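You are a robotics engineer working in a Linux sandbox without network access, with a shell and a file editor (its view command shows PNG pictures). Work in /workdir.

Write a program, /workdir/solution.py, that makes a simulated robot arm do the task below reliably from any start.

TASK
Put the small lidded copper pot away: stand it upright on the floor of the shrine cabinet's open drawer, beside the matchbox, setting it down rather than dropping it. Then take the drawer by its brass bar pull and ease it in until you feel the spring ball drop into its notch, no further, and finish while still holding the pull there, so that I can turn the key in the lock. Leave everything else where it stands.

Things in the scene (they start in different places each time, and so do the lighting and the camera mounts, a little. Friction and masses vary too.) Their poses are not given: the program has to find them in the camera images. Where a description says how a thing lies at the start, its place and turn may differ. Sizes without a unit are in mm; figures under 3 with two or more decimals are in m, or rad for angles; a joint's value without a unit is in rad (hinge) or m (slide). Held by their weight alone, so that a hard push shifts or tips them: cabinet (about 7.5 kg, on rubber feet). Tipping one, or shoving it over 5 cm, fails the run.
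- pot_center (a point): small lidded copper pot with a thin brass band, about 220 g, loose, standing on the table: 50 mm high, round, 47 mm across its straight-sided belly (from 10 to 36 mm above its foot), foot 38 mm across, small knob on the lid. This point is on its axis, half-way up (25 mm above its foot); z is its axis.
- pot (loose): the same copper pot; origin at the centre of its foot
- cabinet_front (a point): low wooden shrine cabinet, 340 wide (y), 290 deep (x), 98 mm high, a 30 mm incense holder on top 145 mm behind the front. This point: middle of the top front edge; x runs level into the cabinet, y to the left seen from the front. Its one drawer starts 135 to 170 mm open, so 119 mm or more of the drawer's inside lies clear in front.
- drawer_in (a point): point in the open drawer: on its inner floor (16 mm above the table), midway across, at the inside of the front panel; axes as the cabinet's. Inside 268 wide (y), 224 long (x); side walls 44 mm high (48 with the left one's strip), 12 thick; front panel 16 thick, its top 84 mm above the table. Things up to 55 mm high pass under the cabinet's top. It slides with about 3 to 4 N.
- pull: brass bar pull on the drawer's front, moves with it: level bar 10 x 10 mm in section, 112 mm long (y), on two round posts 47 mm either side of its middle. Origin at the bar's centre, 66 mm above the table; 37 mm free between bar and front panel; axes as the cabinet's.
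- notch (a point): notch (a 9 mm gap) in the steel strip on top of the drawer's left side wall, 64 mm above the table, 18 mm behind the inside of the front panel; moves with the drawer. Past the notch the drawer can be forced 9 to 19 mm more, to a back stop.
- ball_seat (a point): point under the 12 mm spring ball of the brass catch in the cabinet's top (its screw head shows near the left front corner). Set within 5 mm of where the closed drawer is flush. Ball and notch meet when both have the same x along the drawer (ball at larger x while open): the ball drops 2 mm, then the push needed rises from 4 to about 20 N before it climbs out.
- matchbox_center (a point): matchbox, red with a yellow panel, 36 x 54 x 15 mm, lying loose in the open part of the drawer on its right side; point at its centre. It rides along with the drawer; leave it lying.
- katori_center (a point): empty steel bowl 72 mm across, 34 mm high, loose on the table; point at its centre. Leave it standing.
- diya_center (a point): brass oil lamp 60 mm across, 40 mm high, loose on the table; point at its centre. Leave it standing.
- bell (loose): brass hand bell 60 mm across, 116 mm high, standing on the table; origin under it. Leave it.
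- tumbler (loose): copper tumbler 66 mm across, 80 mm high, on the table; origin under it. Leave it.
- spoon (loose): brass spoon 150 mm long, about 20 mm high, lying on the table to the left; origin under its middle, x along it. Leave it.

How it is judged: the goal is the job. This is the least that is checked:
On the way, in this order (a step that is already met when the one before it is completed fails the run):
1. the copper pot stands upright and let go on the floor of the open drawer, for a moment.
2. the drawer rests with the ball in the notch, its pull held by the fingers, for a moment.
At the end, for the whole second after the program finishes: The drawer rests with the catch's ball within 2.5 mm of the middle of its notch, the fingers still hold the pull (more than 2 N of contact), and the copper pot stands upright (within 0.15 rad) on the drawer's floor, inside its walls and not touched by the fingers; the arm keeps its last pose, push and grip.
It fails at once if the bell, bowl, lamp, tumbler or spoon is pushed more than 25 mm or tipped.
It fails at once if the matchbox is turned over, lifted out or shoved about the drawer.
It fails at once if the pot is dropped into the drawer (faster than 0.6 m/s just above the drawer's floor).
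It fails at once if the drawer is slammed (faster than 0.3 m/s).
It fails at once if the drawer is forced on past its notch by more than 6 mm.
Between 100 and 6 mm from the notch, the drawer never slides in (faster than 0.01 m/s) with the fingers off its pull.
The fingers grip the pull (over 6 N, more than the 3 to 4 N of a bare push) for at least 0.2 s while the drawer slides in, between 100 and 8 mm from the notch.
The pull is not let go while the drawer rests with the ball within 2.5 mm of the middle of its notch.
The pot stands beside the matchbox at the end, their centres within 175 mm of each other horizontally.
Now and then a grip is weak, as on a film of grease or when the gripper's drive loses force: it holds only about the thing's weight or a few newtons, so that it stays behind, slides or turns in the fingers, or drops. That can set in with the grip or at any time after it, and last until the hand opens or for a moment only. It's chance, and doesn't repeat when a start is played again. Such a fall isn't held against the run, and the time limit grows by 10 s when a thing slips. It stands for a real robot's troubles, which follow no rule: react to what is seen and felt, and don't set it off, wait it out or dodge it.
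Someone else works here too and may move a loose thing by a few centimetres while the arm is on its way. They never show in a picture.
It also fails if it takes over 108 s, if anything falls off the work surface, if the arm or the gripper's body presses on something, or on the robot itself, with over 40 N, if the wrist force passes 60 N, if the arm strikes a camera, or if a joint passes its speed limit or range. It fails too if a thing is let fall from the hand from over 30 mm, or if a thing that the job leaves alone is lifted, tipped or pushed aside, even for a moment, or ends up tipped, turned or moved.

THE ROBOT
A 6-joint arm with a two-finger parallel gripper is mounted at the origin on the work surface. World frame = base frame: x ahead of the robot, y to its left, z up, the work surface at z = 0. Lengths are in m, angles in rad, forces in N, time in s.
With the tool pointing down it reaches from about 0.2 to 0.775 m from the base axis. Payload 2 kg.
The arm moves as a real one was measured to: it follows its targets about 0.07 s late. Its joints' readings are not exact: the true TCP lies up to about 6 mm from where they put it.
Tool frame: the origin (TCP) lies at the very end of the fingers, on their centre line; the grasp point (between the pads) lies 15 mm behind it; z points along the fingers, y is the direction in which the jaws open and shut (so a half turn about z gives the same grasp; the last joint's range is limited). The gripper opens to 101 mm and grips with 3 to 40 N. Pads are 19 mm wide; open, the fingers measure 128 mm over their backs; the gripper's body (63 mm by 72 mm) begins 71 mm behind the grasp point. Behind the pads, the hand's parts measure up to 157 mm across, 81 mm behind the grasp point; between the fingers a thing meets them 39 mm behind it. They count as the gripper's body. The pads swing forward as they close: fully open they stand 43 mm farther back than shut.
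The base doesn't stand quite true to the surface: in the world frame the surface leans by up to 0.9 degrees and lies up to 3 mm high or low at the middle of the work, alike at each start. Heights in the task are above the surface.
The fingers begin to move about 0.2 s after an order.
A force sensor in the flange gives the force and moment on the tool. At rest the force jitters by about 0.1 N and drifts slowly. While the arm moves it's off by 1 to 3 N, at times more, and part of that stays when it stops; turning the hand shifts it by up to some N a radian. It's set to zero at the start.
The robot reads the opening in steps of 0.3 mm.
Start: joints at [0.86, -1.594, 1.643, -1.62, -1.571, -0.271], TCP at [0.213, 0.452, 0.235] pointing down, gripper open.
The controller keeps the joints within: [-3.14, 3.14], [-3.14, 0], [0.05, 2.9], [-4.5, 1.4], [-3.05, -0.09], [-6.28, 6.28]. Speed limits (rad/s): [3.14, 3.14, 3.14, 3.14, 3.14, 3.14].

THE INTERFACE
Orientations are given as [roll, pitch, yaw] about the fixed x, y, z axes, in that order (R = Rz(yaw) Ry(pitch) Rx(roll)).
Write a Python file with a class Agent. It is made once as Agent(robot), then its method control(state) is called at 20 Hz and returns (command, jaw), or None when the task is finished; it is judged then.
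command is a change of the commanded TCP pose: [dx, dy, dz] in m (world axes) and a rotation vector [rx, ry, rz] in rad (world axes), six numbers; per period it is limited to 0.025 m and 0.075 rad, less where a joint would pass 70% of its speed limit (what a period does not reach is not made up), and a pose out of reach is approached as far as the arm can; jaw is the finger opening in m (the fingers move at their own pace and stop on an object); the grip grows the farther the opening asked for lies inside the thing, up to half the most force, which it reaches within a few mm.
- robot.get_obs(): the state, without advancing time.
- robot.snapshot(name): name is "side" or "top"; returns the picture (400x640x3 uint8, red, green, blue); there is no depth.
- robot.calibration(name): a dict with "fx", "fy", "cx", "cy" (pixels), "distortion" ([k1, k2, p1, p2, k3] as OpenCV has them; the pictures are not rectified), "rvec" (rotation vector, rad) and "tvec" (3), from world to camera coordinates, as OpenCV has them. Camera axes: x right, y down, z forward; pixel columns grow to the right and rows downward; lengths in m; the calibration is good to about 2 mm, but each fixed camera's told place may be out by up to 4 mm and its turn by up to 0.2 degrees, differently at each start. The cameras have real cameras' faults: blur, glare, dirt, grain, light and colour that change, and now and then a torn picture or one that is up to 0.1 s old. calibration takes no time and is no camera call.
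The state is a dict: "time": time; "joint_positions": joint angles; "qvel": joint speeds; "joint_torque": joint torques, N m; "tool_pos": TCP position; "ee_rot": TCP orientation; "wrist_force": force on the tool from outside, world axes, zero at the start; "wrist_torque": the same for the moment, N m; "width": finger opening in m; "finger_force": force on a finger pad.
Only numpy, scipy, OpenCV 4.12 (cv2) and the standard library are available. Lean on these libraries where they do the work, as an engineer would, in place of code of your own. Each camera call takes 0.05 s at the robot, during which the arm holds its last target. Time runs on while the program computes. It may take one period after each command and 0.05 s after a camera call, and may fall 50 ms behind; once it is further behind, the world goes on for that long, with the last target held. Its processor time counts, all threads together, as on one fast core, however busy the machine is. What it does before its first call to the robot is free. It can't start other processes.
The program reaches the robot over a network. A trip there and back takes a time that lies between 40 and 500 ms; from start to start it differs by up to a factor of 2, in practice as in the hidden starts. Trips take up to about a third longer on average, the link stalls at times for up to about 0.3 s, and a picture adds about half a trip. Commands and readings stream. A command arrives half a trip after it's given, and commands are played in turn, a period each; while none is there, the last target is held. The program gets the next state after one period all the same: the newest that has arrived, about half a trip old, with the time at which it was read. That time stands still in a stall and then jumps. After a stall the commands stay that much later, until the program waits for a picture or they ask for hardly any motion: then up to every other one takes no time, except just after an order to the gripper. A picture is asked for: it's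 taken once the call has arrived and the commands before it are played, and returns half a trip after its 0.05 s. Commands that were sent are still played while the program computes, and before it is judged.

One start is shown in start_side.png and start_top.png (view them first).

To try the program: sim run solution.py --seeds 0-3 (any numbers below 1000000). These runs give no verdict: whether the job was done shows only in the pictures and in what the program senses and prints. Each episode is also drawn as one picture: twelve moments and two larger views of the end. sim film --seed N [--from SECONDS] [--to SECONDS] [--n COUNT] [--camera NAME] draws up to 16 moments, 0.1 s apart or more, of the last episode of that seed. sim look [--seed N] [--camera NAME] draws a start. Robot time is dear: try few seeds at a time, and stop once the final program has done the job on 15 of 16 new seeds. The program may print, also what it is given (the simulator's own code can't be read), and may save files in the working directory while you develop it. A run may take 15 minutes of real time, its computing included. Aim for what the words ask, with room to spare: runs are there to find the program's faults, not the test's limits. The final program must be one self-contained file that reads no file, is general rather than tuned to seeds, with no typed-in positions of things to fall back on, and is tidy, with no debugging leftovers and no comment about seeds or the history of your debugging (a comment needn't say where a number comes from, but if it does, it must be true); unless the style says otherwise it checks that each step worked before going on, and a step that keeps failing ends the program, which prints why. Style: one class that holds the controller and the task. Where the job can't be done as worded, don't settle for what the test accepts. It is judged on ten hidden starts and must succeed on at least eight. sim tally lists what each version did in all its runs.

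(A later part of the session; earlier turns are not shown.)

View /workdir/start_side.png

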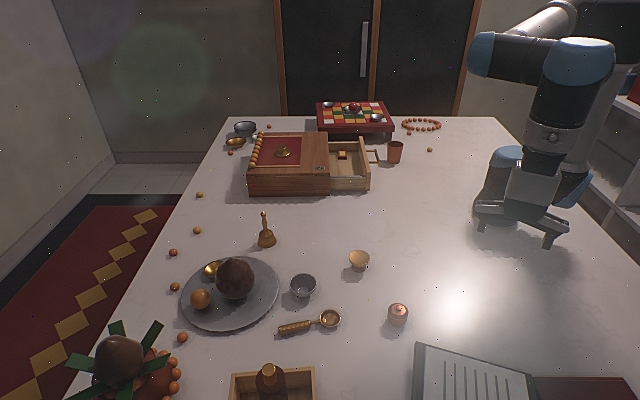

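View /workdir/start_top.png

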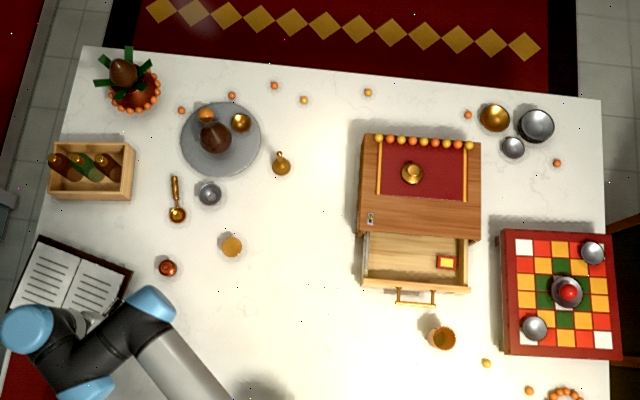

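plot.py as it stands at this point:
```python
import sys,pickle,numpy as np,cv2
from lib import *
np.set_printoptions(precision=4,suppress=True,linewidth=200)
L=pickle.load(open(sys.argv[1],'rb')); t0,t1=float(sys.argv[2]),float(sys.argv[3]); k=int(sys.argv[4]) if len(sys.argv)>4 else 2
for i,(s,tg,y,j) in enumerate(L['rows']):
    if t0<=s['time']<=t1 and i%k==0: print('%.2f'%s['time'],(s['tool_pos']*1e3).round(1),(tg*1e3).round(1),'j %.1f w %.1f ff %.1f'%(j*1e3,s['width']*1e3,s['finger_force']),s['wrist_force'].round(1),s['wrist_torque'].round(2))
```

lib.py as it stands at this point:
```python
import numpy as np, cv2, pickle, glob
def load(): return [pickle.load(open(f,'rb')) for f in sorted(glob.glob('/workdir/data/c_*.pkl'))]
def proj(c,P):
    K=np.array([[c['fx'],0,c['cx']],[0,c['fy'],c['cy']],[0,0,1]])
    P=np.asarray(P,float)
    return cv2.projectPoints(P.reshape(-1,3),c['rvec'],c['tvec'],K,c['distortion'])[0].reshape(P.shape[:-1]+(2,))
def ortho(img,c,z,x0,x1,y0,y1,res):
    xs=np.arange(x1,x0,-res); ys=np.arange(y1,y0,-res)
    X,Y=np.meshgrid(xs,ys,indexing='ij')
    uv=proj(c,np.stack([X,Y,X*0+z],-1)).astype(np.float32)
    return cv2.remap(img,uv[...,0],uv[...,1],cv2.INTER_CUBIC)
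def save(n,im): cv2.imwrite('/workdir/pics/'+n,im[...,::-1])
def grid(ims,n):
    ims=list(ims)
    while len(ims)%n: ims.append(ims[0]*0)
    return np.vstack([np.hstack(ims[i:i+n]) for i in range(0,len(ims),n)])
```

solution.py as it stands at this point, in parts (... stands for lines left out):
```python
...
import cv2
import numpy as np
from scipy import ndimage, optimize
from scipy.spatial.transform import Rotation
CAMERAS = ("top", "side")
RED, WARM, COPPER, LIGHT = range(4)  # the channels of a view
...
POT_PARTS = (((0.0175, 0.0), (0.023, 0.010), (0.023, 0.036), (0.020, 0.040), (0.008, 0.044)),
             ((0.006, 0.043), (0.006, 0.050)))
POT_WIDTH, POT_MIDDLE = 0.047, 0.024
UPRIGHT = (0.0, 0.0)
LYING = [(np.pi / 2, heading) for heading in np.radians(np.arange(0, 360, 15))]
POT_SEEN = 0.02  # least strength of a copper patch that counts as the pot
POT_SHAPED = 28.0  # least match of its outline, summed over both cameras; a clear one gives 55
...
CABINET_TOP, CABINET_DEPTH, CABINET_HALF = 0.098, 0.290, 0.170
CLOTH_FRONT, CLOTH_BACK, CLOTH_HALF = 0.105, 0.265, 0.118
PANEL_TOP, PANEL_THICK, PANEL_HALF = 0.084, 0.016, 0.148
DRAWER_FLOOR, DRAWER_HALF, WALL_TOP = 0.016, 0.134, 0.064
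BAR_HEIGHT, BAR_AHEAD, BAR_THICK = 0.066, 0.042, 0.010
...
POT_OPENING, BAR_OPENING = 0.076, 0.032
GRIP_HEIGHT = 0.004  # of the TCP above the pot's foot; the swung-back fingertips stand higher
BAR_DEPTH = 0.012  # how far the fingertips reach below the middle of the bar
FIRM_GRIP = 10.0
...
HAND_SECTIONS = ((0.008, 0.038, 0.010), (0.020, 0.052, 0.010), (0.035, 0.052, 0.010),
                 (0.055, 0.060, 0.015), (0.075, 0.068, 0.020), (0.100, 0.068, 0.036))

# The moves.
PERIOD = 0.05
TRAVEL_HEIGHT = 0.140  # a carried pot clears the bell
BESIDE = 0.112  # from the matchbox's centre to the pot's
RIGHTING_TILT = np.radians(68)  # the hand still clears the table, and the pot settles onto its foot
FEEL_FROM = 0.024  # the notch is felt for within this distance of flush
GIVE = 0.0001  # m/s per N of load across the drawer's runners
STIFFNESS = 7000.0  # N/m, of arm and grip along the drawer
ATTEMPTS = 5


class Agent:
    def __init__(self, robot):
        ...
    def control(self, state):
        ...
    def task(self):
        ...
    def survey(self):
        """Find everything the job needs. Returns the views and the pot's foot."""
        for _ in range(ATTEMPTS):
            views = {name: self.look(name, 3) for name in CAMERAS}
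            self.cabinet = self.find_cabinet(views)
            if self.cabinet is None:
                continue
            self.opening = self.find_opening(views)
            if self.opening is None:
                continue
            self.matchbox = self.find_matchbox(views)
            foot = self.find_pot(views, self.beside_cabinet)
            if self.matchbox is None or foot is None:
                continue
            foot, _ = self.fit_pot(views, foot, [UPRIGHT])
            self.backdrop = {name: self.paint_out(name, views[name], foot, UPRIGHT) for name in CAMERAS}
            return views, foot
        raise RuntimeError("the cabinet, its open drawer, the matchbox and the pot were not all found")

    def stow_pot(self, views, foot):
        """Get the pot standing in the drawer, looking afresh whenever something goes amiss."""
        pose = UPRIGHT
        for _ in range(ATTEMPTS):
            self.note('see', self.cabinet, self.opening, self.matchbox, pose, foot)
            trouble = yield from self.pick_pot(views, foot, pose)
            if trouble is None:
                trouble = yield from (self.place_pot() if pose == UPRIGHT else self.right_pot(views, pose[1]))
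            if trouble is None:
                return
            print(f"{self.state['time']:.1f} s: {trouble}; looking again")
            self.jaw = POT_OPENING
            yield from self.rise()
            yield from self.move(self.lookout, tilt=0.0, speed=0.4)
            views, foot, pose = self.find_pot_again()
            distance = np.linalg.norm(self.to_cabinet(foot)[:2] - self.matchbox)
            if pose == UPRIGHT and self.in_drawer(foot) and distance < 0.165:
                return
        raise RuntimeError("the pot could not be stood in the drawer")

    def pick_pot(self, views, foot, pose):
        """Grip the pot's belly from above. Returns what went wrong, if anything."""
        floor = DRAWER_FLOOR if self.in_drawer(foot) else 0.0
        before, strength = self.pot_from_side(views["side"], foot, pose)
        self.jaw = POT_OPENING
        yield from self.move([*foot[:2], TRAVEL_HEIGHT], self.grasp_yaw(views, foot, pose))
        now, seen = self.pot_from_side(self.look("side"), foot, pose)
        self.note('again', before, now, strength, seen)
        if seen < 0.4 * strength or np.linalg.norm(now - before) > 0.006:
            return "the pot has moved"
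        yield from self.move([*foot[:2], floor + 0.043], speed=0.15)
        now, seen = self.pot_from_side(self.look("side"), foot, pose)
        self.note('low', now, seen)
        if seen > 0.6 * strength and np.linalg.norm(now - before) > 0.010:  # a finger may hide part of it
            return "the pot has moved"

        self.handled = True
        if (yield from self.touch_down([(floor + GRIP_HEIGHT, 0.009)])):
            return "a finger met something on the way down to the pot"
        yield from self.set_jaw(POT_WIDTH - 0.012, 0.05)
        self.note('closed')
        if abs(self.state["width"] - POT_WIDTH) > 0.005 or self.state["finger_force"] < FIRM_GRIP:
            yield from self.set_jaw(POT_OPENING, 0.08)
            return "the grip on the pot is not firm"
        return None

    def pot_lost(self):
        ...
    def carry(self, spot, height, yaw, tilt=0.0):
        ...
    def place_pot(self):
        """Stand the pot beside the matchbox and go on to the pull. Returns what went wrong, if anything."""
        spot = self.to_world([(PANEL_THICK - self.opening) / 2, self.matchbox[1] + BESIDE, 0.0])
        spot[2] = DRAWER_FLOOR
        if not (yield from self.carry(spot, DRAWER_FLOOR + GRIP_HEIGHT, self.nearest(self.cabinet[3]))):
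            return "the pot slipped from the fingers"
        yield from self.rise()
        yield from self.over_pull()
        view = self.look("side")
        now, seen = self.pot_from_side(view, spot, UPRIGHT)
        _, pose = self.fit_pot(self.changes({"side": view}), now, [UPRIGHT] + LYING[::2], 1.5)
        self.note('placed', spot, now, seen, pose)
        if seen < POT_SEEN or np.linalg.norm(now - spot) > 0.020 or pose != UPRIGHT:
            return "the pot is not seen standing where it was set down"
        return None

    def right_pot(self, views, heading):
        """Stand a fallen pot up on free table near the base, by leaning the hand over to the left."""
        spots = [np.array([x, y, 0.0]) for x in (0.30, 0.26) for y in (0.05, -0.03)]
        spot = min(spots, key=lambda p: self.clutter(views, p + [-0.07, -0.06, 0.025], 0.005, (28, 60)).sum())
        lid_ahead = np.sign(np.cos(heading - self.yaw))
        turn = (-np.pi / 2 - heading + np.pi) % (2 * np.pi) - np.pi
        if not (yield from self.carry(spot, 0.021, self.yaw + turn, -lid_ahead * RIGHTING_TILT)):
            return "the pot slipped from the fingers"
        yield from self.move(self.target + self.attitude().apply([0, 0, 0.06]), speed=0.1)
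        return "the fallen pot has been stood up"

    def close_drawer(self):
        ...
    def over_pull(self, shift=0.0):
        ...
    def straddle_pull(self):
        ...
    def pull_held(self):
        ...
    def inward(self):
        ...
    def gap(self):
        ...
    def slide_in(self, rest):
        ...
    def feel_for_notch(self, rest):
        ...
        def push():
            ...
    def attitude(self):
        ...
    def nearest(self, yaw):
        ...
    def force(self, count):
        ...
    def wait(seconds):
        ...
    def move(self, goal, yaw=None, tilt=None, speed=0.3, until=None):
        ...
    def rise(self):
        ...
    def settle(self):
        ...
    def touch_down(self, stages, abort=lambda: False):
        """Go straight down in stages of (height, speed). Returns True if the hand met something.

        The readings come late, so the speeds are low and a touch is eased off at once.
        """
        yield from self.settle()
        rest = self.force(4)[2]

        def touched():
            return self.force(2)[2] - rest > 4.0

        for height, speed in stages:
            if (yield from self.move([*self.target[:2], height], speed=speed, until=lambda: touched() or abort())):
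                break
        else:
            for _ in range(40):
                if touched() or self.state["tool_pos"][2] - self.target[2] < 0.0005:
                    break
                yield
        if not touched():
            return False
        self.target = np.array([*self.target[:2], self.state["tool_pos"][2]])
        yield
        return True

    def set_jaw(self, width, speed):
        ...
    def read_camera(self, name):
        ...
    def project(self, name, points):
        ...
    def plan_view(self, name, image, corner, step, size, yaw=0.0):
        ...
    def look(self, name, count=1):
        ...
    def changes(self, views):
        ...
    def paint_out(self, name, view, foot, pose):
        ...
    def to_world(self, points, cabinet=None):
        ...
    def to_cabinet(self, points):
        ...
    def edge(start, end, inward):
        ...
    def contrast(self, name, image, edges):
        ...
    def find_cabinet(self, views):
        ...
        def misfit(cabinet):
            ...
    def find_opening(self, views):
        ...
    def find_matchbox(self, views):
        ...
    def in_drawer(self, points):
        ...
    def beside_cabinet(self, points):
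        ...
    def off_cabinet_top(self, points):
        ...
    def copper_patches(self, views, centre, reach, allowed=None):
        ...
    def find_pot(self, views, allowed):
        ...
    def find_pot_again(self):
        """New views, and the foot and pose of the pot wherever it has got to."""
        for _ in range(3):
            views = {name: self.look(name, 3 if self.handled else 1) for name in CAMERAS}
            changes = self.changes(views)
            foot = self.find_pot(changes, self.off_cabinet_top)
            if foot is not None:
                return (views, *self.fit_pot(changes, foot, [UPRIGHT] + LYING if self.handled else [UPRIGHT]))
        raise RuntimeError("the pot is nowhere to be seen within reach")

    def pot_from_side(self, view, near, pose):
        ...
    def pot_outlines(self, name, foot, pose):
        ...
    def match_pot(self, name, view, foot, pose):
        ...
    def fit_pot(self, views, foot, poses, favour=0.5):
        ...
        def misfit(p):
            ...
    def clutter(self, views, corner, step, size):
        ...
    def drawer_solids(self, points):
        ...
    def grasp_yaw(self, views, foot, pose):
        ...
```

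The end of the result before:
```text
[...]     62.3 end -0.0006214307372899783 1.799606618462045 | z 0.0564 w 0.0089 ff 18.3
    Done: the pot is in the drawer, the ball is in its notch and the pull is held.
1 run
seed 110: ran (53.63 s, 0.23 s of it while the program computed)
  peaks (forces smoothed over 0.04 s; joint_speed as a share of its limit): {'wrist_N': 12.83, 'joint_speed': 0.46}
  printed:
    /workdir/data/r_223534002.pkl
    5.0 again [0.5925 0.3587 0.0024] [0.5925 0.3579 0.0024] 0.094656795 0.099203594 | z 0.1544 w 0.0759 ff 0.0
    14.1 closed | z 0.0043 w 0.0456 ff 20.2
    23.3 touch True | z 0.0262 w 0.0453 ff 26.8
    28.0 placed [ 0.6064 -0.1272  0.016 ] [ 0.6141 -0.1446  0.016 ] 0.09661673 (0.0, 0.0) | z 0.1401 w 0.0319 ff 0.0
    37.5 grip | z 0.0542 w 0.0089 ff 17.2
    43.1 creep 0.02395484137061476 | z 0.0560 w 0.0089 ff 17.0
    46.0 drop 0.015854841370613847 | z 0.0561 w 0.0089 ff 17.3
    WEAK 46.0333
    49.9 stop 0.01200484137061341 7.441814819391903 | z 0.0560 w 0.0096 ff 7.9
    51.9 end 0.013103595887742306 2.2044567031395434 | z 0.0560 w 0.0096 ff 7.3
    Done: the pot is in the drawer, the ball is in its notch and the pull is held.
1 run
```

```bash
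cd /workdir; grep -e ' see ' -e yaw -e low -e scores w110.txt; python3 plot.py data/r_223534002.pkl 12.6 25 4; sim film --seed 110 --from 14 --to 28 --n 12 --camera side; python3 - <<'E'
from lib import *
L=pickle.load(open('data/r_223534002.pkl','rb'))
S=[p for p in L['pics'] if p[1]=='side']
see=[a for i,a in L['notes'] if a[0]=='see'][0]; pl=[a for i,a in L['notes'] if a[0]=='placed'][0]
A=[]
for p,c in((S[0],see[-1]),(S[-2],see[-1]),(S[0],pl[1]),(S[-1],pl[1])):
    c=proj(L['cal']['side'],c).astype(int); A.append(cv2.resize(p[2][c[1]-55:c[1]+25,c[0]-45:c[0]+45],None,fx=5,fy=5,interpolation=cv2.INTER_CUBIC))
save('a.png',grid(A,4))
E
```

View /workdir/pics/a.png

```text
    0.0 see [ 0.6738 -0.1449 -0.0016 -0.0022] 0.15100000000000002 [-0.0804 -0.0945] (0.0, 0.0) [0.5864 0.3628 0.0024] | z 0.2350 w 0.1008 ff 0.0
    0.0 yaw 2.5272514015944934 0.0 0.6765300387817695 | z 0.2350 w 0.1008 ff 0.0
    6.7 low [0.5922 0.3585 0.0024] 0.09307355 | z 0.0757 w 0.0759 ff 0.0
    28.0 scores 0.44768714904785156 (0.0, 0.0) | z 0.1401 w 0.0319 ff 0.0
12.74 [586.4 362.8   4. ] [586.4 362.8   4. ] j 51.9 w 75.9 ff 0.0 [-0.1  7.5  0.9] [-0.22 -0.    0.02]
12.93 [586.4 362.8   4. ] [586.4 362.8   4. ] j 42.2 w 70.2 ff 0.0 [0.1 7.7 0.5] [-0.23 -0.01  0.02]
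13.13 [586.4 362.8   4. ] [586.4 362.8   4. ] j 35.0 w 60.0 ff 0.0 [0.1 7.4 0.6] [-0.23  0.01  0.01]
13.32 [586.4 362.8   4. ] [586.4 362.8   4. ] j 35.0 w 53.3 ff 0.0 [0.3 7.6 0.6] [-0.23 -0.01  0.02]
13.54 [586.5 362.9   4.3] [586.4 362.8   4. ] j 35.0 w 45.6 ff 20.2 [0.4 7.8 3. ] [-0.12 -0.01  0.  ]
13.72 [586.5 362.9   4.3] [586.4 362.8   4. ] j 35.0 w 45.6 ff 20.2 [0.3 7.7 3.2] [-0.13 -0.02  0.01]
13.93 [586.6 362.9   4.3] [586.4 362.8   4. ] j 35.0 w 45.6 ff 20.2 [0.3 7.7 3.2] [-0.13 -0.   -0.  ]
14.12 [586.5 362.9   4.3] [586.4 362.8   4. ] j 35.0 w 45.6 ff 20.2 [0.4 7.6 3.2] [-0.12 -0.01  0.  ]
14.33 [586.5 362.9   4.3] [586.4 362.8   6.2] j 35.0 w 45.6 ff 20.2 [0.3 7.7 3.1] [-0.12 -0.01 -0.01]
14.53 [586.5 362.9   4.3] [586.4 362.8  25.9] j 35.0 w 45.6 ff 20.2 [0.3 7.7 3.1] [-0.13 -0.01  0.01]
14.73 [586.1 362.7   4.8] [586.4 362.8  59.3] j 35.0 w 45.6 ff 20.1 [ 0.3  8.  -2.5] [-0.27  0.02  0.01]
14.93 [585.9 362.6  19.3] [586.4 362.8  93.3] j 35.0 w 45.6 ff 20.1 [-0.4  8.  -3.5] [-0.25 -0.    0.02]
15.11 [586.2 362.7  47.1] [586.4 362.8 125.1] j 35.0 w 45.6 ff 18.5 [-0.6  7.6 -1.9] [-0.24 -0.    0.  ]
15.32 [586.2 362.8  82.6] [586.4 362.8 139.3] j 35.0 w 45.3 ff 26.2 [-0.9  8.2 -3. ] [-0.26  0.02  0.01]
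15.53 [586.3 362.8 118.5] [586.4 361.8 140. ] j 35.0 w 45.3 ff 26.2 [ 0.4  7.5 -2.3] [-0.25 -0.    0.01]
15.71 [586.4 362.8 136.6] [587.2 341.3 140. ] j 35.0 w 45.3 ff 26.2 [ 0.2  7.7 -1.4] [-0.27  0.01  0.  ]
15.94 [586.2 362.3 139.7] [589.1 295.4 140. ] j 35.0 w 45.3 ff 26.2 [ 0.1  8.8 -2.9] [-0.2  -0.01  0.01]
16.13 [586.7 348.4 139.6] [591.1 246.4 140. ] j 35.0 w 45.3 ff 26.2 [ 0.4 10.  -2.2] [-0.1  0.  -0. ]
16.30 [587.9 320.  139.7] [593.1 197.4 140. ] j 35.0 w 45.3 ff 26.2 [-0.6  9.2 -2.1] [-0.05  0.01  0.02]
16.53 [590.3 263.3 139.7] [595.1 148.4 140. ] j 35.0 w 45.3 ff 26.2 [-0.7  8.6 -2.5] [-0.29 -0.01  0.  ]
16.73 [592.3 214.3 139.7] [597.1  99.4 140. ] j 35.0 w 45.3 ff 26.2 [-0.4  9.  -0.4] [-0.29 -0.02 -0.02]
16.93 [594.2 167.4 139.7] [599.1  50.4 140. ] j 35.0 w 45.3 ff 26.2 [-0.1  9.2 -2.5] [-0.3  -0.04 -0.02]
17.09 [595.9 126.5 139.8] [601.1   1.4 140. ] j 35.0 w 45.3 ff 26.2 [-0.9  8.8 -2. ] [-0.29 -0.05 -0.02]
17.32 [598.3  69.4 139.8] [603.1 -47.6 140. ] j 35.0 w 45.3 ff 26.2 [-2.3  8.6 -1.8] [-0.28 -0.05 -0.02]
17.52 [600.2  20.4 139.8] [605.1 -95.6 140. ] j 35.0 w 45.3 ff 26.2 [-2.3 10.1 -2.6] [-0.32 -0.04 -0.04]
17.73 [602.2 -28.6 139.7] [ 606.2 -124.1  140. ] j 35.0 w 45.3 ff 26.2 [-1.3 10.  -2.5] [-0.31 -0.06 -0.08]
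17.92 [604.1 -75.4 139.7] [ 606.4 -127.2  139.9] j 35.0 w 45.3 ff 26.2 [-2.1 10.  -2.7] [-0.35 -0.09 -0.06]
18.13 [ 605.8 -117.7  139.7] [ 606.4 -127.2  130.8] j 35.0 w 45.3 ff 26.2 [-1.9  8.9 -3.2] [-0.59 -0.09 -0.08]
18.32 [ 606.2 -127.2  139.7] [ 606.4 -127.2  105.4] j 35.0 w 45.3 ff 26.2 [-3.   9.8 -1.6] [-0.34 -0.1  -0.06]
18.54 [ 606.3 -127.3  135.2] [ 606.4 -127.2   77.7] j 35.0 w 45.3 ff 26.2 [-1.9  9.8 -1.1] [-0.31 -0.07 -0.1 ]
18.74 [ 606.3 -127.2  113.6] [ 606.4 -127.2   55. ] j 35.0 w 45.3 ff 26.2 [-1.7 10.  -2.3] [-0.31 -0.06 -0.08]
18.92 [ 606.2 -127.2   89.3] [ 606.4 -127.2   50. ] j 35.0 w 45.3 ff 26.2 [-1.5  9.  -3.3] [-0.3  -0.09 -0.07]
19.12 [ 606.1 -127.1   62.8] [ 606.4 -127.2   50. ] j 35.0 w 45.3 ff 26.2 [-2.   9.4 -3.9] [-0.33 -0.09 -0.07]
19.29 [ 606.  -127.1   50.8] [ 606.4 -127.2   50. ] j 35.0 w 45.3 ff 26.2 [-2.5  9.9 -2.2] [-0.3  -0.06 -0.07]
19.53 [ 606.2 -127.2   49.7] [ 606.4 -127.2   49.9] j 35.0 w 45.3 ff 26.2 [-2.2 10.  -1.9] [-0.3  -0.08 -0.08]
19.73 [ 606.2 -127.2   49.7] [ 606.4 -127.2   48.4] j 35.0 w 45.3 ff 26.2 [-2.2  9.9 -1.9] [-0.32 -0.07 -0.07]
19.92 [ 606.2 -127.2   49.7] [ 606.4 -127.2   46.8] j 35.0 w 45.3 ff 26.2 [-2.4 10.1 -1.9] [-0.29 -0.08 -0.07]
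20.10 [ 606.2 -127.2   48.6] [ 606.4 -127.2   45.2] j 35.0 w 45.3 ff 26.2 [-2.1 10.  -1.6] [-0.29 -0.06 -0.07]
20.33 [ 606.2 -127.2   46.8] [ 606.4 -127.2   43.7] j 35.0 w 45.3 ff 26.2 [-2.5 10.3 -1.7] [-0.3  -0.07 -0.09]
20.53 [ 606.2 -127.2   45.2] [ 606.4 -127.2   42.1] j 35.0 w 45.3 ff 26.2 [-1.9  9.7 -2.3] [-0.29 -0.07 -0.09]
20.73 [ 606.2 -127.2   43.7] [ 606.4 -127.2   40.5] j 35.0 w 45.3 ff 26.2 [-2.1  9.3 -2.1] [-0.27 -0.06 -0.07]
20.93 [ 606.2 -127.2   42.3] [ 606.4 -127.2   38.9] j 35.0 w 45.3 ff 26.2 [-2.3  9.  -2.5] [-0.29 -0.09 -0.07]
21.12 [ 606.2 -127.2   40.8] [ 606.4 -127.2   37.3] j 35.0 w 45.3 ff 26.2 [-2.6  9.  -2.1] [-0.28 -0.09 -0.06]
21.32 [ 606.2 -127.2   39.2] [ 606.4 -127.2   35.7] j 35.0 w 45.3 ff 26.2 [-2.7  9.1 -1.9] [-0.27 -0.09 -0.05]
21.54 [ 606.2 -127.2   37.5] [ 606.4 -127.2   34.1] j 35.0 w 45.3 ff 26.2 [-2.3  9.  -1.8] [-0.27 -0.08 -0.04]
21.70 [ 606.2 -127.2   36.2] [ 606.4 -127.2   32.6] j 35.0 w 45.3 ff 26.2 [-3.   9.3 -2. ] [-0.27 -0.09 -0.04]
21.93 [ 606.2 -127.2   34.4] [ 606.4 -127.2   31. ] j 35.0 w 45.3 ff 26.2 [-3.2  9.4 -2.2] [-0.28 -0.12 -0.05]
22.10 [ 606.2 -127.1   33. ] [ 606.4 -127.2   29.4] j 35.0 w 45.3 ff 26.2 [-3.   9.6 -2.2] [-0.31 -0.11 -0.04]
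22.34 [ 606.2 -127.2   31.1] [ 606.4 -127.2   27.8] j 35.0 w 45.3 ff 26.2 [-2.4 10.  -1.8] [-0.31 -0.08 -0.08]
22.48 [ 606.2 -127.2   30. ] [ 606.4 -127.2   27. ] j 35.0 w 45.3 ff 26.2 [-2.4  9.8 -1.8] [-0.28 -0.06 -0.07]
22.74 [ 606.2 -127.1   27.9] [ 606.4 -127.2   26.4] j 35.0 w 45.3 ff 26.2 [-2.4 10.3 -1.4] [-0.31 -0.08 -0.08]
22.91 [ 606.2 -127.2   26.8] [ 606.4 -127.2   25.8] j 35.0 w 45.3 ff 26.2 [-2.2  9.8 -1.5] [-0.29 -0.06 -0.07]
23.13 [ 606.2 -127.2   26.3] [ 606.4 -127.2   25.2] j 35.0 w 45.3 ff 26.4 [-2.4  9.4  0.2] [-0.22 -0.05 -0.07]
23.33 [ 606.4 -127.2   26.2] [ 606.4 -127.2   26.2] j 39.9 w 45.3 ff 26.9 [-4.5 10.   6.4] [ 0.06  0.64 -0.05]
23.49 [ 606.5 -127.3   26.1] [ 606.4 -127.2   26.2] j 49.8 w 45.3 ff 27.4 [-5.8 10.8 11. ] [ 0.29  1.05 -0.04]
23.69 [ 606.5 -127.3   26.3] [ 606.4 -127.2   26.2] j 59.6 w 45.3 ff 26.3 [-2.   9.6  0.2] [-0.29 -0.16 -0.07]
23.93 [ 606.4 -127.3   26.3] [ 606.4 -127.2   26.2] j 67.0 w 45.3 ff 26.4 [-1.8  9.3  1.7] [-0.28 -0.25 -0.08]
24.13 [ 606.3 -127.2   26.2] [ 606.4 -127.2   26.2] j 67.0 w 49.8 ff 0.0 [-2.3  9.5  1.5] [-0.28 -0.06 -0.07]
24.31 [ 606.3 -127.3   26.2] [ 606.4 -127.2   26.2] j 67.0 w 59.0 ff 0.0 [-2.3  9.5  1.4] [-0.27 -0.05 -0.08]
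24.54 [ 606.4 -127.2   26.2] [ 606.4 -127.2   26.2] j 67.0 w 67.0 ff 0.0 [-2.4  9.5  1.5] [-0.27 -0.03 -0.06]
24.71 [ 606.3 -127.2   26.2] [ 606.4 -127.2   26.2] j 67.0 w 67.0 ff 0.0 [-2.2  9.6  1.5] [-0.28 -0.06 -0.06]
24.91 [ 606.4 -127.3   26.2] [ 606.4 -127.2   26.2] j 67.0 w 67.0 ff 0.0 [-2.2  9.5  1.4] [-0.28 -0.04 -0.08]
picture: /workdir/pics/part_3_110.png
```

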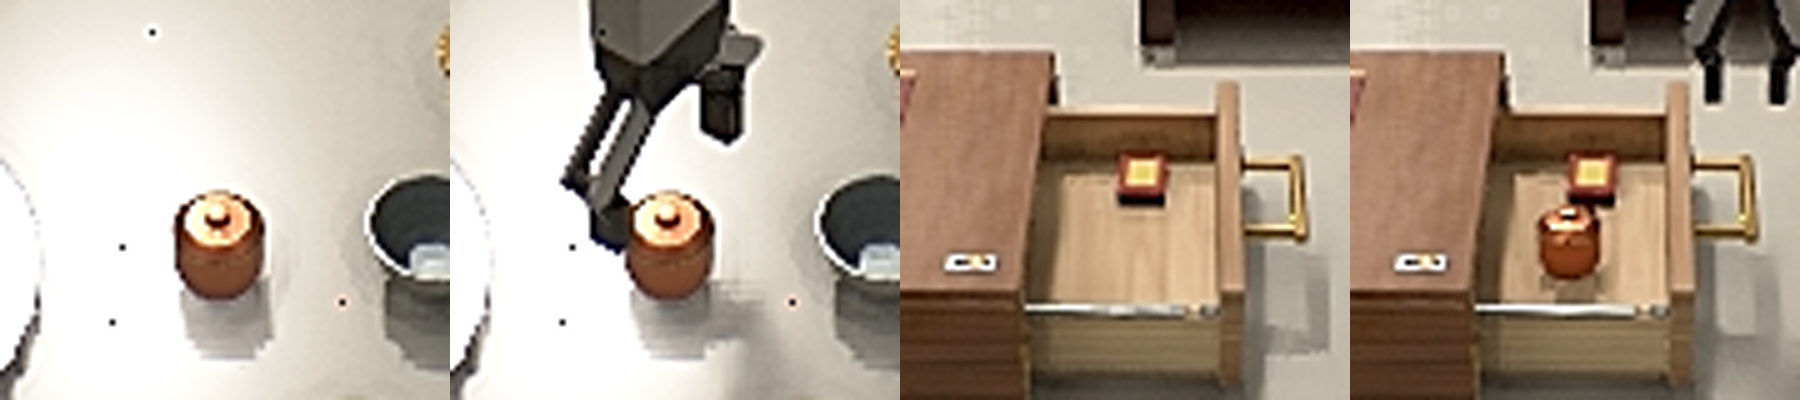

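```bash
cd /workdir; cp solution.py solution_noted.py; python3 - <<'E'
s=open('solution.py').read()
def rep(a,b):
    global s
    assert a in s,a
    s=s.replace(a,b)
rep("FEEL_FROM = 0.024","FEEL_FROM = 0.027")
rep("np.linalg.norm(now - spot) > 0.020","np.linalg.norm(now - spot) > 0.024")
rep("self.look(name, 3 if self.handled else 1)","self.look(name, 3)")
rep('''        """Stand a fallen pot up on free table near the base, by leaning the hand over to the left."""''','''        """Stand a fallen pot up on free table near the base, by leaning the hand over to the left.

        Returns how it went; either way the pot has to be found and picked again.
        """''')
rep('''        def touched():
            return self.force(2)[2] - rest > 4.0
''','''        def touched():
            return self.force(2)[2] - rest > 4.0
''')
rep('''        else:
            for _ in range(40):''','''        else:  # let the readings catch up with the last of the way
            for _ in range(40):''')
s=''.join(l for l in s.splitlines(True) if 'self.note(' not in l)
open('solution.py','w').write(s)
E
awk 'length>118' solution.py; python3 -m pyflakes solution.py 2>&1 | head; wc -l solution.py; sim run solution.py --seeds 200-207
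```

```text
665 solution.py
seed 200: ran (75.36 s, 0.39 s of it while the program computed)
  peaks (forces smoothed over 0.04 s; joint_speed as a share of its limit): {'wrist_N': 14.64, 'joint_speed': 0.41}
  printed:
    14.8 s: the grip on the pot is not firm; looking again
    Done: the pot is in the drawer, the ball is in its notch and the pull is held.
seed 201: ran (59.21 s, 0.21 s of it while the program computed)
  peaks (forces smoothed over 0.04 s; joint_speed as a share of its limit): {'wrist_N': 11.54, 'joint_speed': 0.43}
  printed:
    Done: the pot is in the drawer, the ball is in its notch and the pull is held.
seed 202: ran (60.57 s, 0.18 s of it while the program computed)
  peaks (forces smoothed over 0.04 s; joint_speed as a share of its limit): {'wrist_N': 14.18, 'joint_speed': 0.28}
  printed:
    Done: the pot is in the drawer, the ball is in its notch and the pull is held.
seed 203: ran (64.65 s, 0.28 s of it while the program computed)
  peaks (forces smoothed over 0.04 s; joint_speed as a share of its limit): {'wrist_N': 12.65, 'joint_speed': 0.36}; upsets: ['pot was moved 23 mm at 4.5 s']
  printed:
    4.5 s: the pot has moved; looking again
    Done: the pot is in the drawer, the ball is in its notch and the pull is held.
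seed 204: ran (61.09 s, 0.23 s of it while the program computed)
  peaks (forces smoothed over 0.04 s; joint_speed as a share of its limit): {'wrist_N': 15.21, 'joint_speed': 0.28}
  printed:
    Done: the pot is in the drawer, the ball is in its notch and the pull is held.
seed 205: ran (72.66 s, 0.33 s of it while the program computed)
  peaks (forces smoothed over 0.04 s; joint_speed as a share of its limit): {'wrist_N': 10.14, 'joint_speed': 0.36}; upsets: ['pot was moved 21 mm at 3.9 s']
  printed:
    4.3 s: the pot has moved; looking again
    33.5 s: the pot is not seen standing where it was set down; looking again
    Done: the pot is in the drawer, the ball is in its notch and the pull is held.
seed 206: ran (67.88 s, 0.31 s of it while the program computed)
  peaks (forces smoothed over 0.04 s; joint_speed as a share of its limit): {'wrist_N': 14.51, 'joint_speed': 0.28}; upsets: ['pot was moved 22 mm at 4.7 s']
  printed:
    4.8 s: the pot has moved; looking again
    Done: the pot is in the drawer, the ball is in its notch and the pull is held.
seed 207: ran (69.37 s, 0.28 s of it while the program computed)
  peaks (forces smoothed over 0.04 s; joint_speed as a share of its limit): {'wrist_N': 19.12, 'joint_speed': 0.36}; upsets: ['pot was moved 16 mm at 5.2 s']
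  printed:
    5.7 s: the pot has moved; looking again
    Done: the pot is in the drawer, the ball is in its notch and the pull is held.
seed 200 drawn, picture: /workdir/pics/film_53_200.png
seed 201 drawn, picture: /workdir/pics/film_53_201.png
seed 202 drawn, picture: /workdir/pics/film_53_202.png
seed 203 drawn, picture: /workdir/pics/film_53_203.png
seed 204 drawn, picture: /workdir/pics/film_53_204.png
seed 205 drawn, picture: /workdir/pics/film_53_205.png
seed 206 drawn, picture: /workdir/pics/film_53_206.png
seed 207 drawn, picture: /workdir/pics/film_53_207.png
8 run
```

View /workdir/pics/film_53_205.png

```bash
cd /workdir; sim run solution.py --seeds 208-215
```

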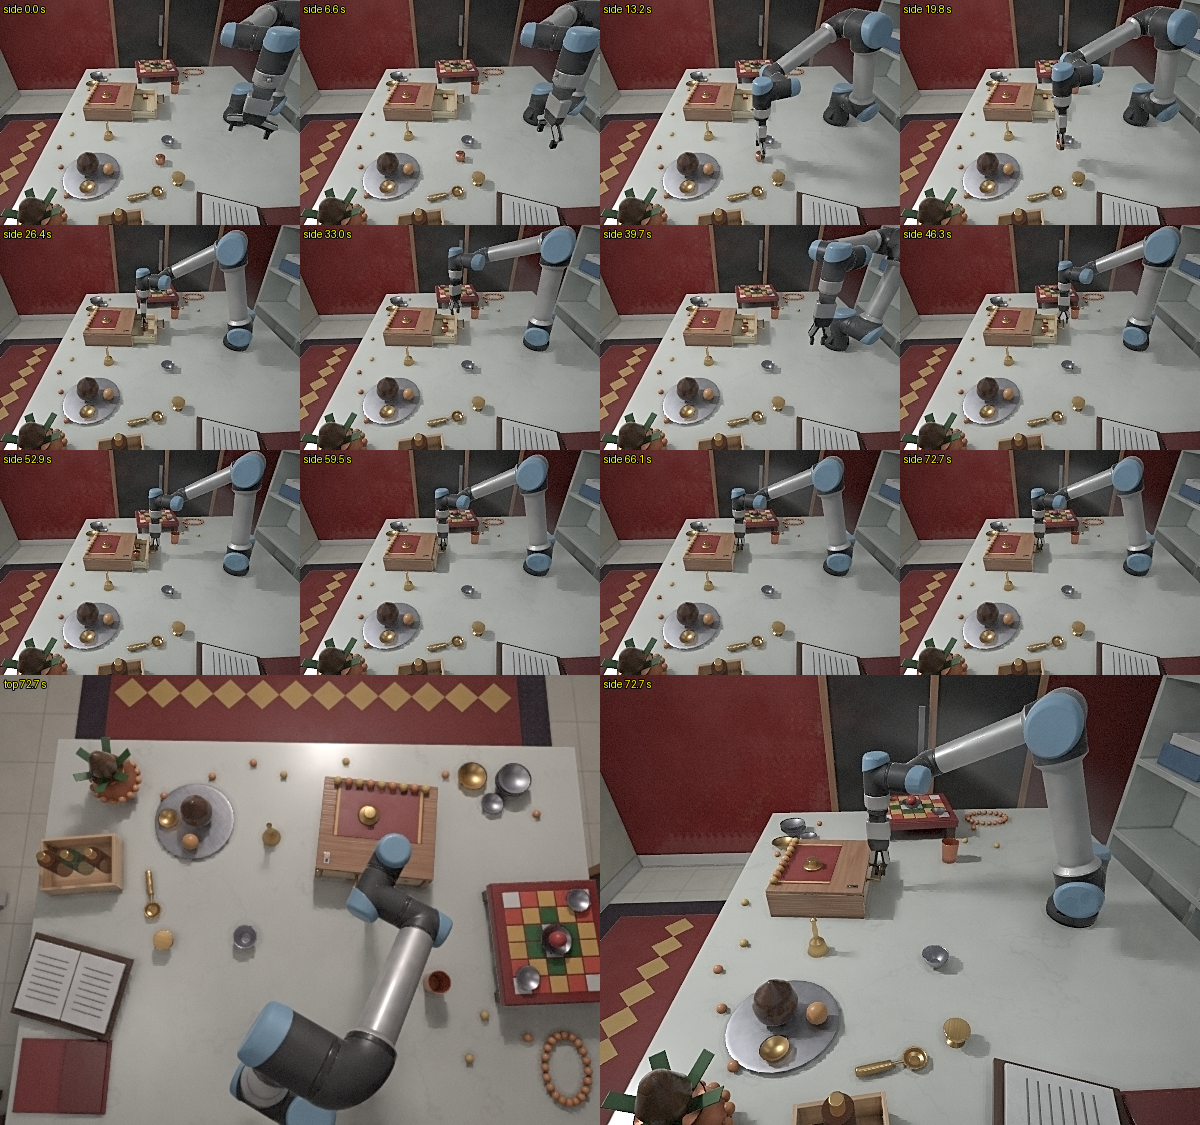

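```text
seed 208: ran (60.13 s, 0.16 s of it while the program computed)
  peaks (forces smoothed over 0.04 s; joint_speed as a share of its limit): {'wrist_N': 16.25, 'joint_speed': 0.28}
  printed:
    Done: the pot is in the drawer, the ball is in its notch and the pull is held.
seed 209: ran (58.52 s, 0.23 s of it while the program computed)
  peaks (forces smoothed over 0.04 s; joint_speed as a share of its limit): {'wrist_N': 15.87, 'joint_speed': 0.28}
  printed:
    Done: the pot is in the drawer, the ball is in its notch and the pull is held.
seed 210: ran (63.3 s, 0.29 s of it while the program computed)
  peaks (forces smoothed over 0.04 s; joint_speed as a share of its limit): {'wrist_N': 16.16, 'joint_speed': 0.29}; upsets: ['pot was moved 23 mm at 4.1 s']
  printed:
    4.5 s: the pot has moved; looking again
    Done: the pot is in the drawer, the ball is in its notch and the pull is held.
seed 211: ran (64.22 s, 0.27 s of it while the program computed)
  peaks (forces smoothed over 0.04 s; joint_speed as a share of its limit): {'wrist_N': 10.92, 'joint_speed': 0.28}; upsets: ['pot was moved 22 mm at 4.3 s']
  printed:
    4.5 s: the pot has moved; looking again
    Done: the pot is in the drawer, the ball is in its notch and the pull is held.
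seed 212: ran (59.23 s, 0.25 s of it while the program computed)
  peaks (forces smoothed over 0.04 s; joint_speed as a share of its limit): {'wrist_N': 12.35, 'joint_speed': 0.39}
  printed:
    Done: the pot is in the drawer, the ball is in its notch and the pull is held.
seed 213: ran (59.08 s, 0.23 s of it while the program computed)
  peaks (forces smoothed over 0.04 s; joint_speed as a share of its limit): {'wrist_N': 11.86, 'joint_speed': 0.29}
  printed:
    Done: the pot is in the drawer, the ball is in its notch and the pull is held.
seed 214: ran (65.94 s, 0.3 s of it while the program computed)
  peaks (forces smoothed over 0.04 s; joint_speed as a share of its limit): {'wrist_N': 10.46, 'joint_speed': 0.36}; upsets: ['pot was moved 24 mm at 4.1 s']
  printed:
    4.5 s: the pot has moved; looking again
    Done: the pot is in the drawer, the ball is in its notch and the pull is held.
seed 215: ran (69.89 s, 0.25 s of it while the program computed)
  peaks (forces smoothed over 0.04 s; joint_speed as a share of its limit): {'wrist_N': 19.28, 'joint_speed': 0.38}; upsets: ['pot was moved 25 mm at 4.8 s']
  printed:
    5.2 s: the pot has moved; looking again
    Done: the pot is in the drawer, the ball is in its notch and the pull is held.
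seed 208 drawn, picture: /workdir/pics/film_61_208.png
seed 209 drawn, picture: /workdir/pics/film_61_209.png
seed 210 drawn, picture: /workdir/pics/film_61_210.png
seed 211 drawn, picture: /workdir/pics/film_61_211.png
seed 212 drawn, picture: /workdir/pics/film_61_212.png
seed 213 drawn, picture: /workdir/pics/film_61_213.png
seed 214 drawn, picture: /workdir/pics/film_61_214.png
seed 215 drawn, picture: /workdir/pics/film_61_215.png
8 run
```

```bash
cd /workdir; python3 - <<'E'
import cv2,glob,numpy as np
from lib import grid
A=[];B=[]
for f in sorted(glob.glob('pics/film_*_2[01]?.png'),key=lambda f:f[-7:]):
    im=cv2.imread(f); T=lambda k:im[k//4*225:(k//4+1)*225,k%4*300:(k%4+1)*300]
    d=cv2.absdiff(cv2.GaussianBlur(T(0),(0,0),.7),cv2.GaussianBlur(T(11),(0,0),.7))
    B.append(cv2.resize(np.clip(d.astype(int)*4,0,255).astype(np.uint8)[55:,40:240],None,fx=2.4,fy=2.4))
    a=cv2.resize(T(7)[70:130,110:180],(280,240),interpolation=cv2.INTER_CUBIC); b=cv2.resize(im[800:940,800:940],(240,240),interpolation=cv2.INTER_CUBIC)
    x=np.hstack([a,b]); cv2.putText(x,f[-7:-4],(4,20),0,.7,(0,255,255),2); A.append(x)
cv2.imwrite('pics/a.png',grid(A,4)); cv2.imwrite('pics/b.png',grid(B,4))
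E
sim tally solution.py; grep -n -i -e note\( -e seed -e pickle solution.py
```

View /workdir/pics/a.png

View /workdir/pics/b.png

```text
version 1, cap.py: 12 runs, on seeds 0-11; peak wrist force 0 N, highest fall 0 mm, largest shift of a thing to be left alone 0 mm
version 2, dev.py: 2 runs, on seeds 0-1; peak wrist force 35 N, highest fall 0 mm, largest shift of a thing to be left alone 0 mm
version 3, dev.py: 8 runs, on seeds 2-9; peak wrist force 19 N, highest fall 0 mm, largest shift of a thing to be left alone 0 mm
version 4, devdrop.py: 8 runs, on seeds 12-19; peak wrist force 61 N, highest fall 91 mm, largest shift of a thing to be left alone 0 mm
version 5, devdrop.py: 4 runs, on seeds 16-19; peak wrist force 19 N, highest fall 83 mm, largest shift of a thing to be left alone 0 mm
version 6, dev.py: 8 runs, on seeds 100-107; peak wrist force 19 N, highest fall 0 mm, largest shift of a thing to be left alone 0 mm
version 7, devw110.py: 1 runs, on seeds 110; peak wrist force 13 N, highest fall 0 mm, largest shift of a thing to be left alone 0 mm
version 8, devw109.py: 1 runs, on seeds 109; peak wrist force 14 N, highest fall 0 mm, largest shift of a thing to be left alone 0 mm
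version 9, devw108.py: 1 runs, on seeds 108; peak wrist force 17 N, highest fall 0 mm, largest shift of a thing to be left alone 0 mm
version 10, solution.py as it stands: 16 runs, on seeds 200-215; peak wrist force 19 N, highest fall 0 mm, largest shift of a thing to be left alone 0 mm
```

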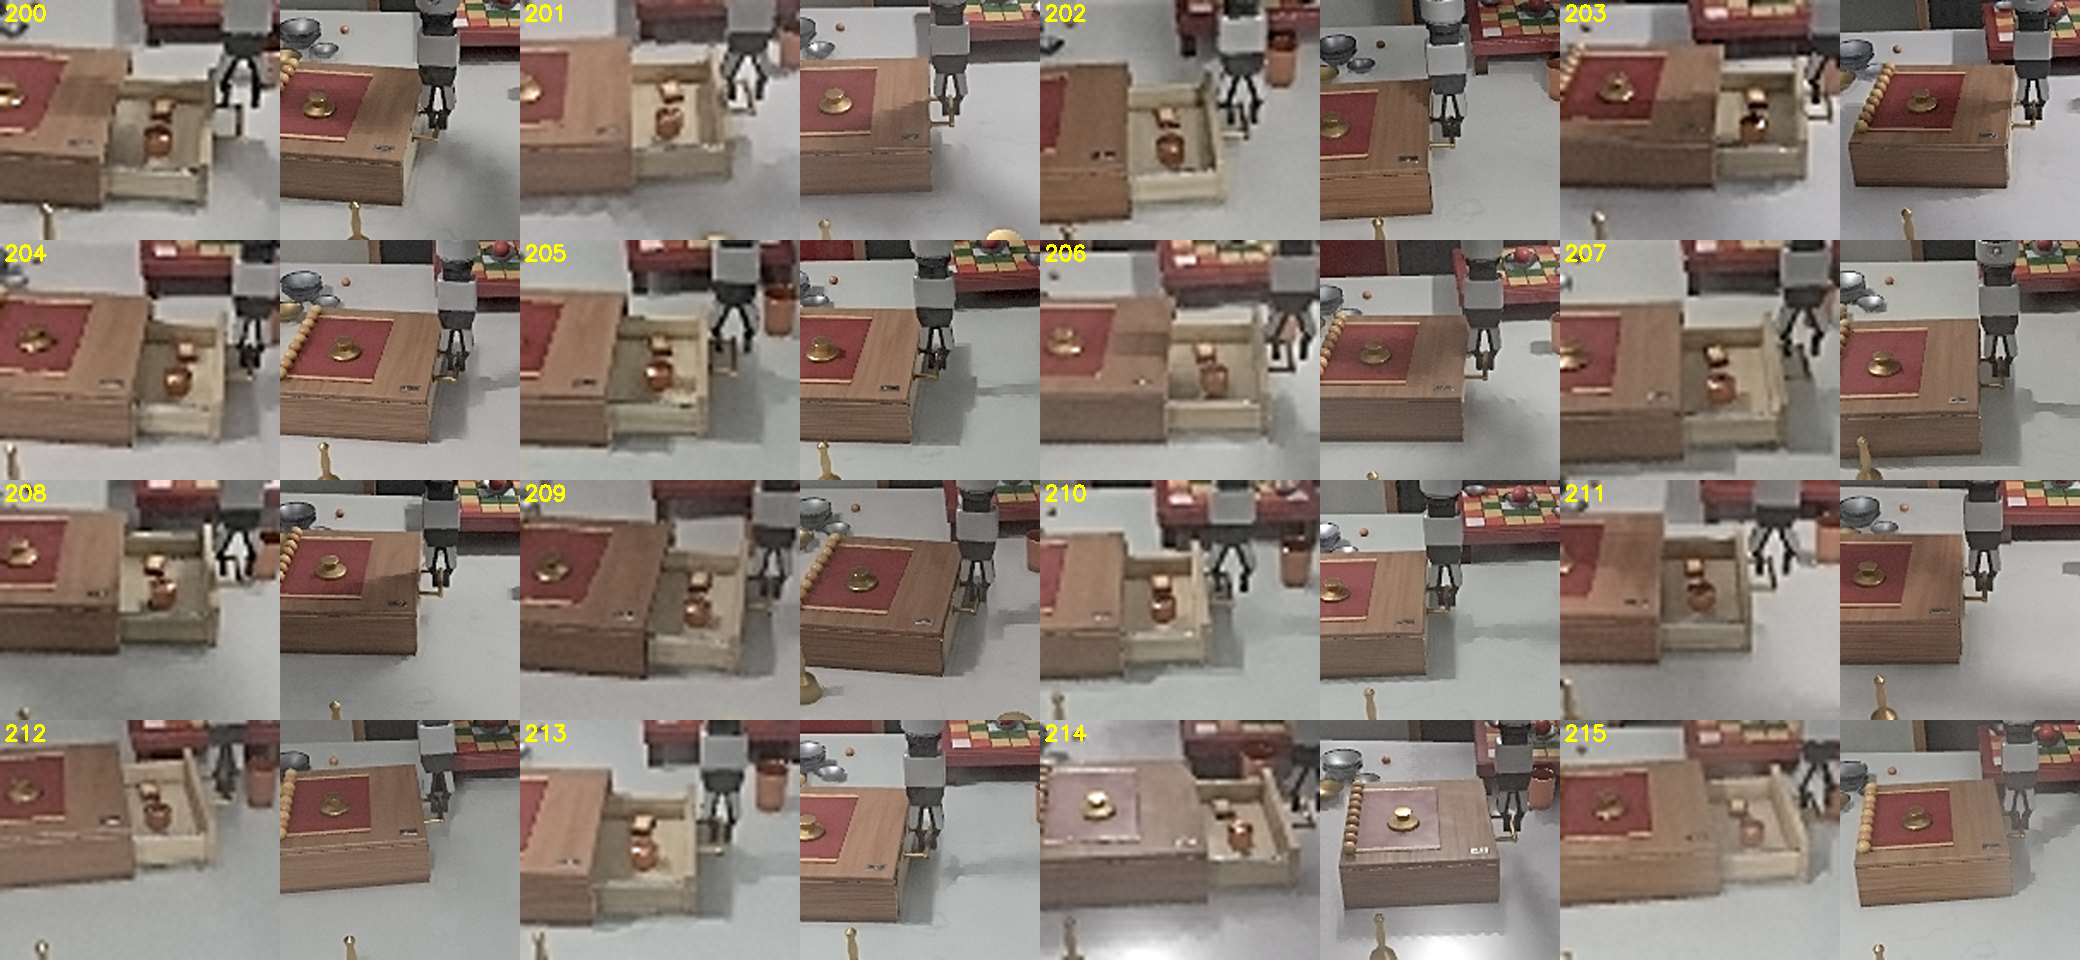

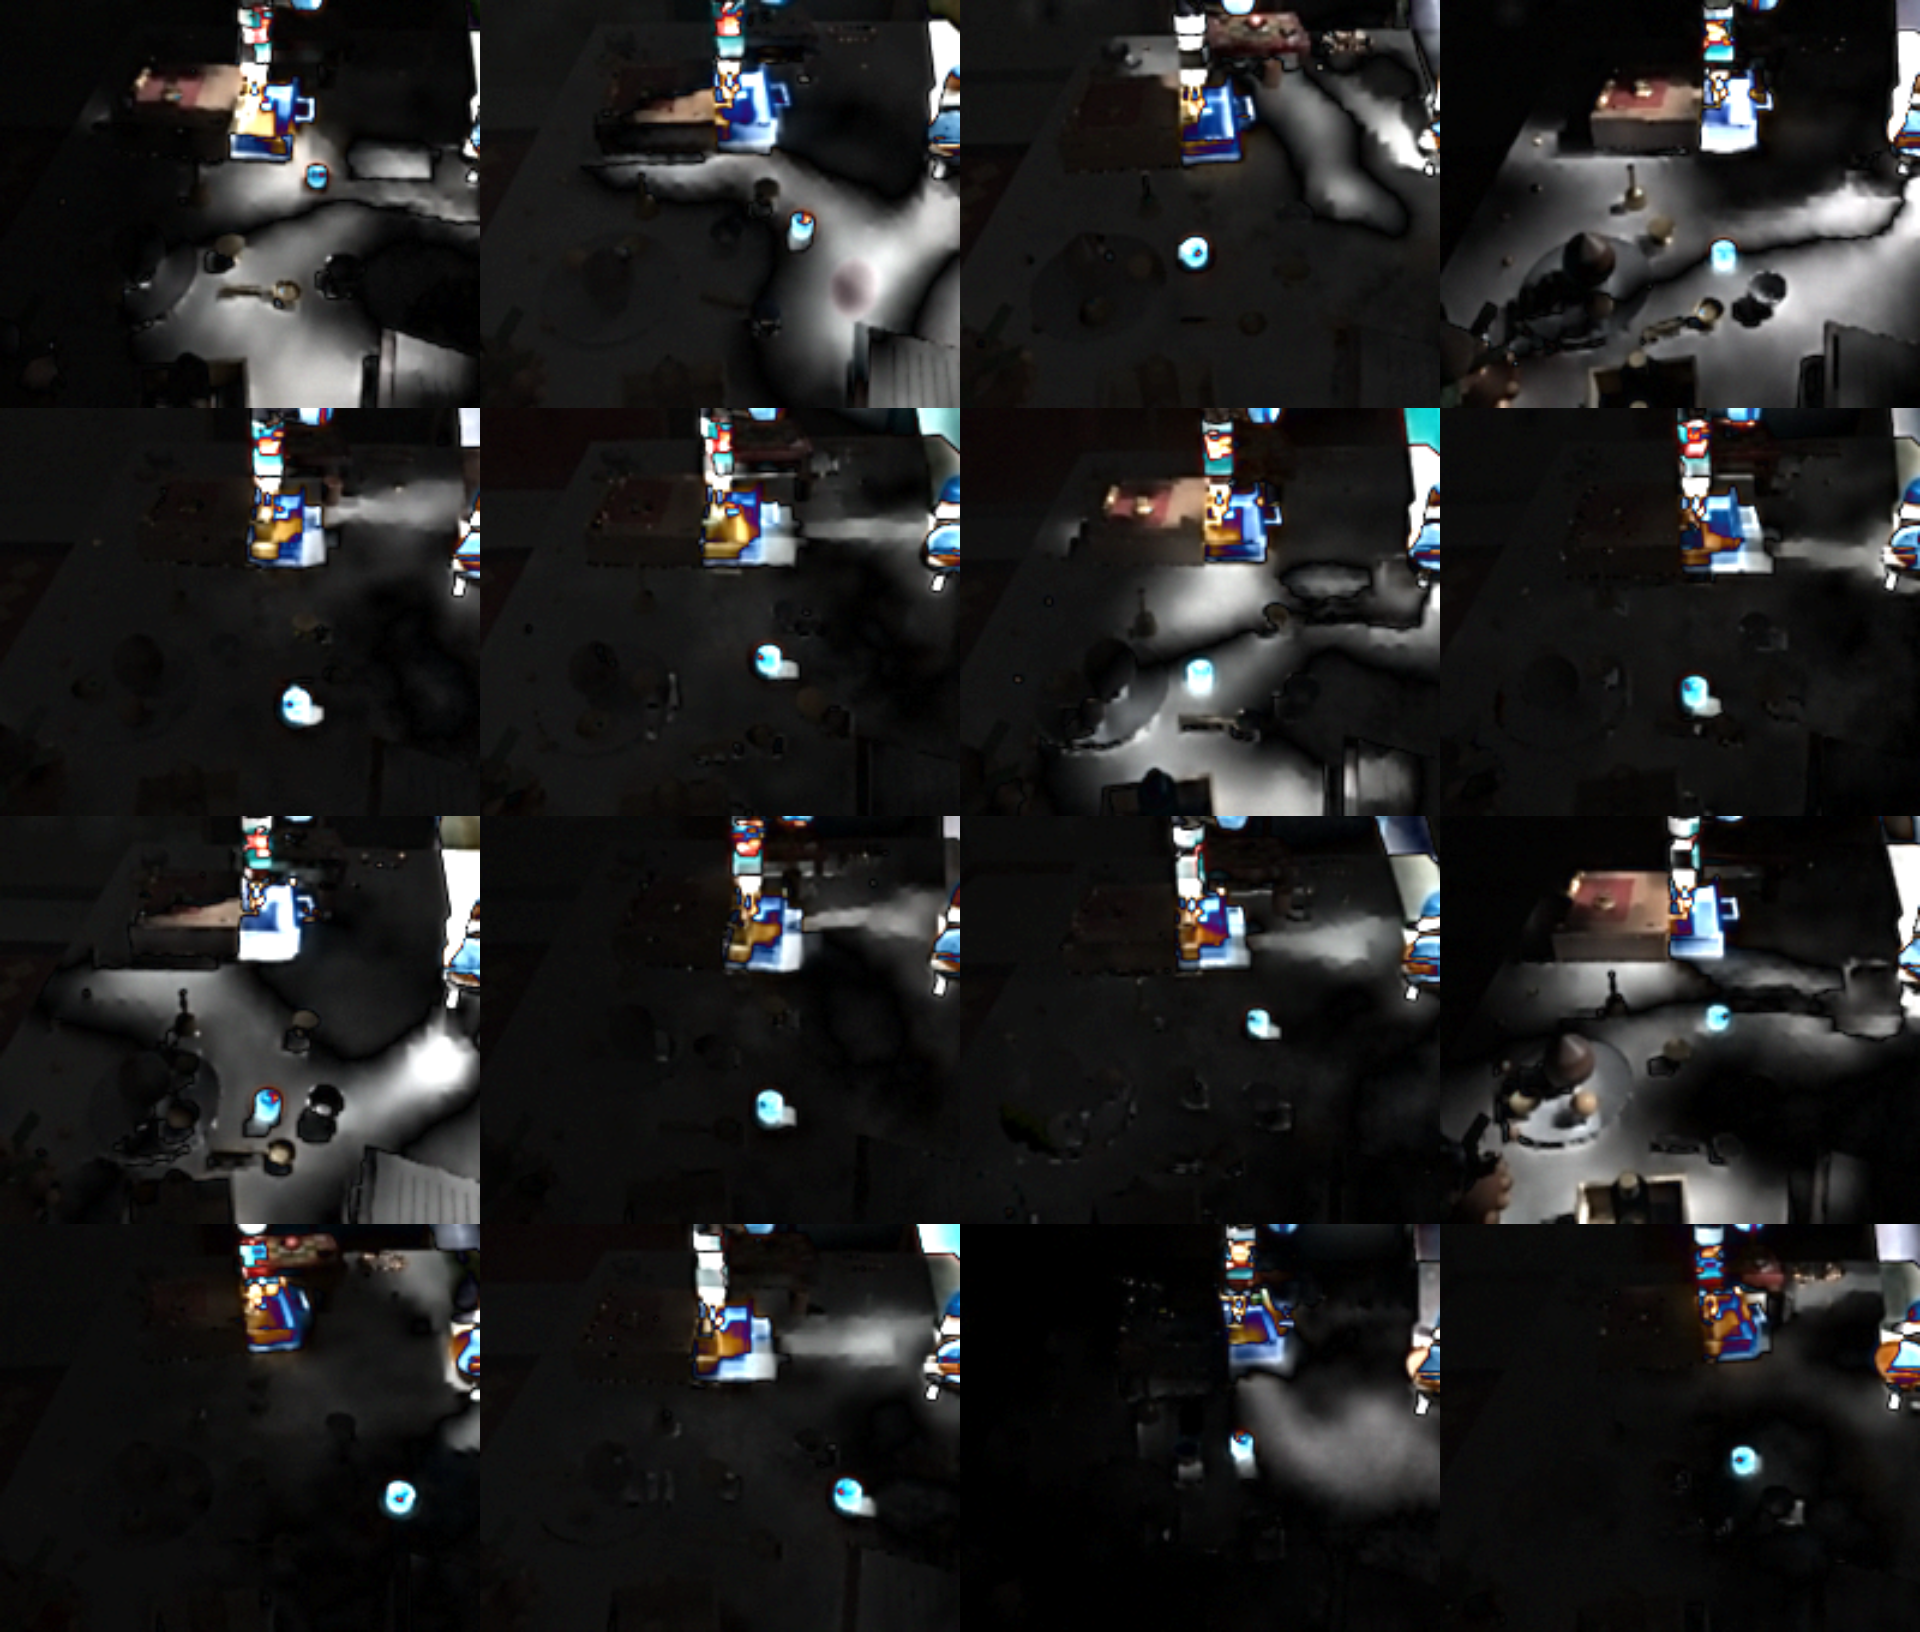

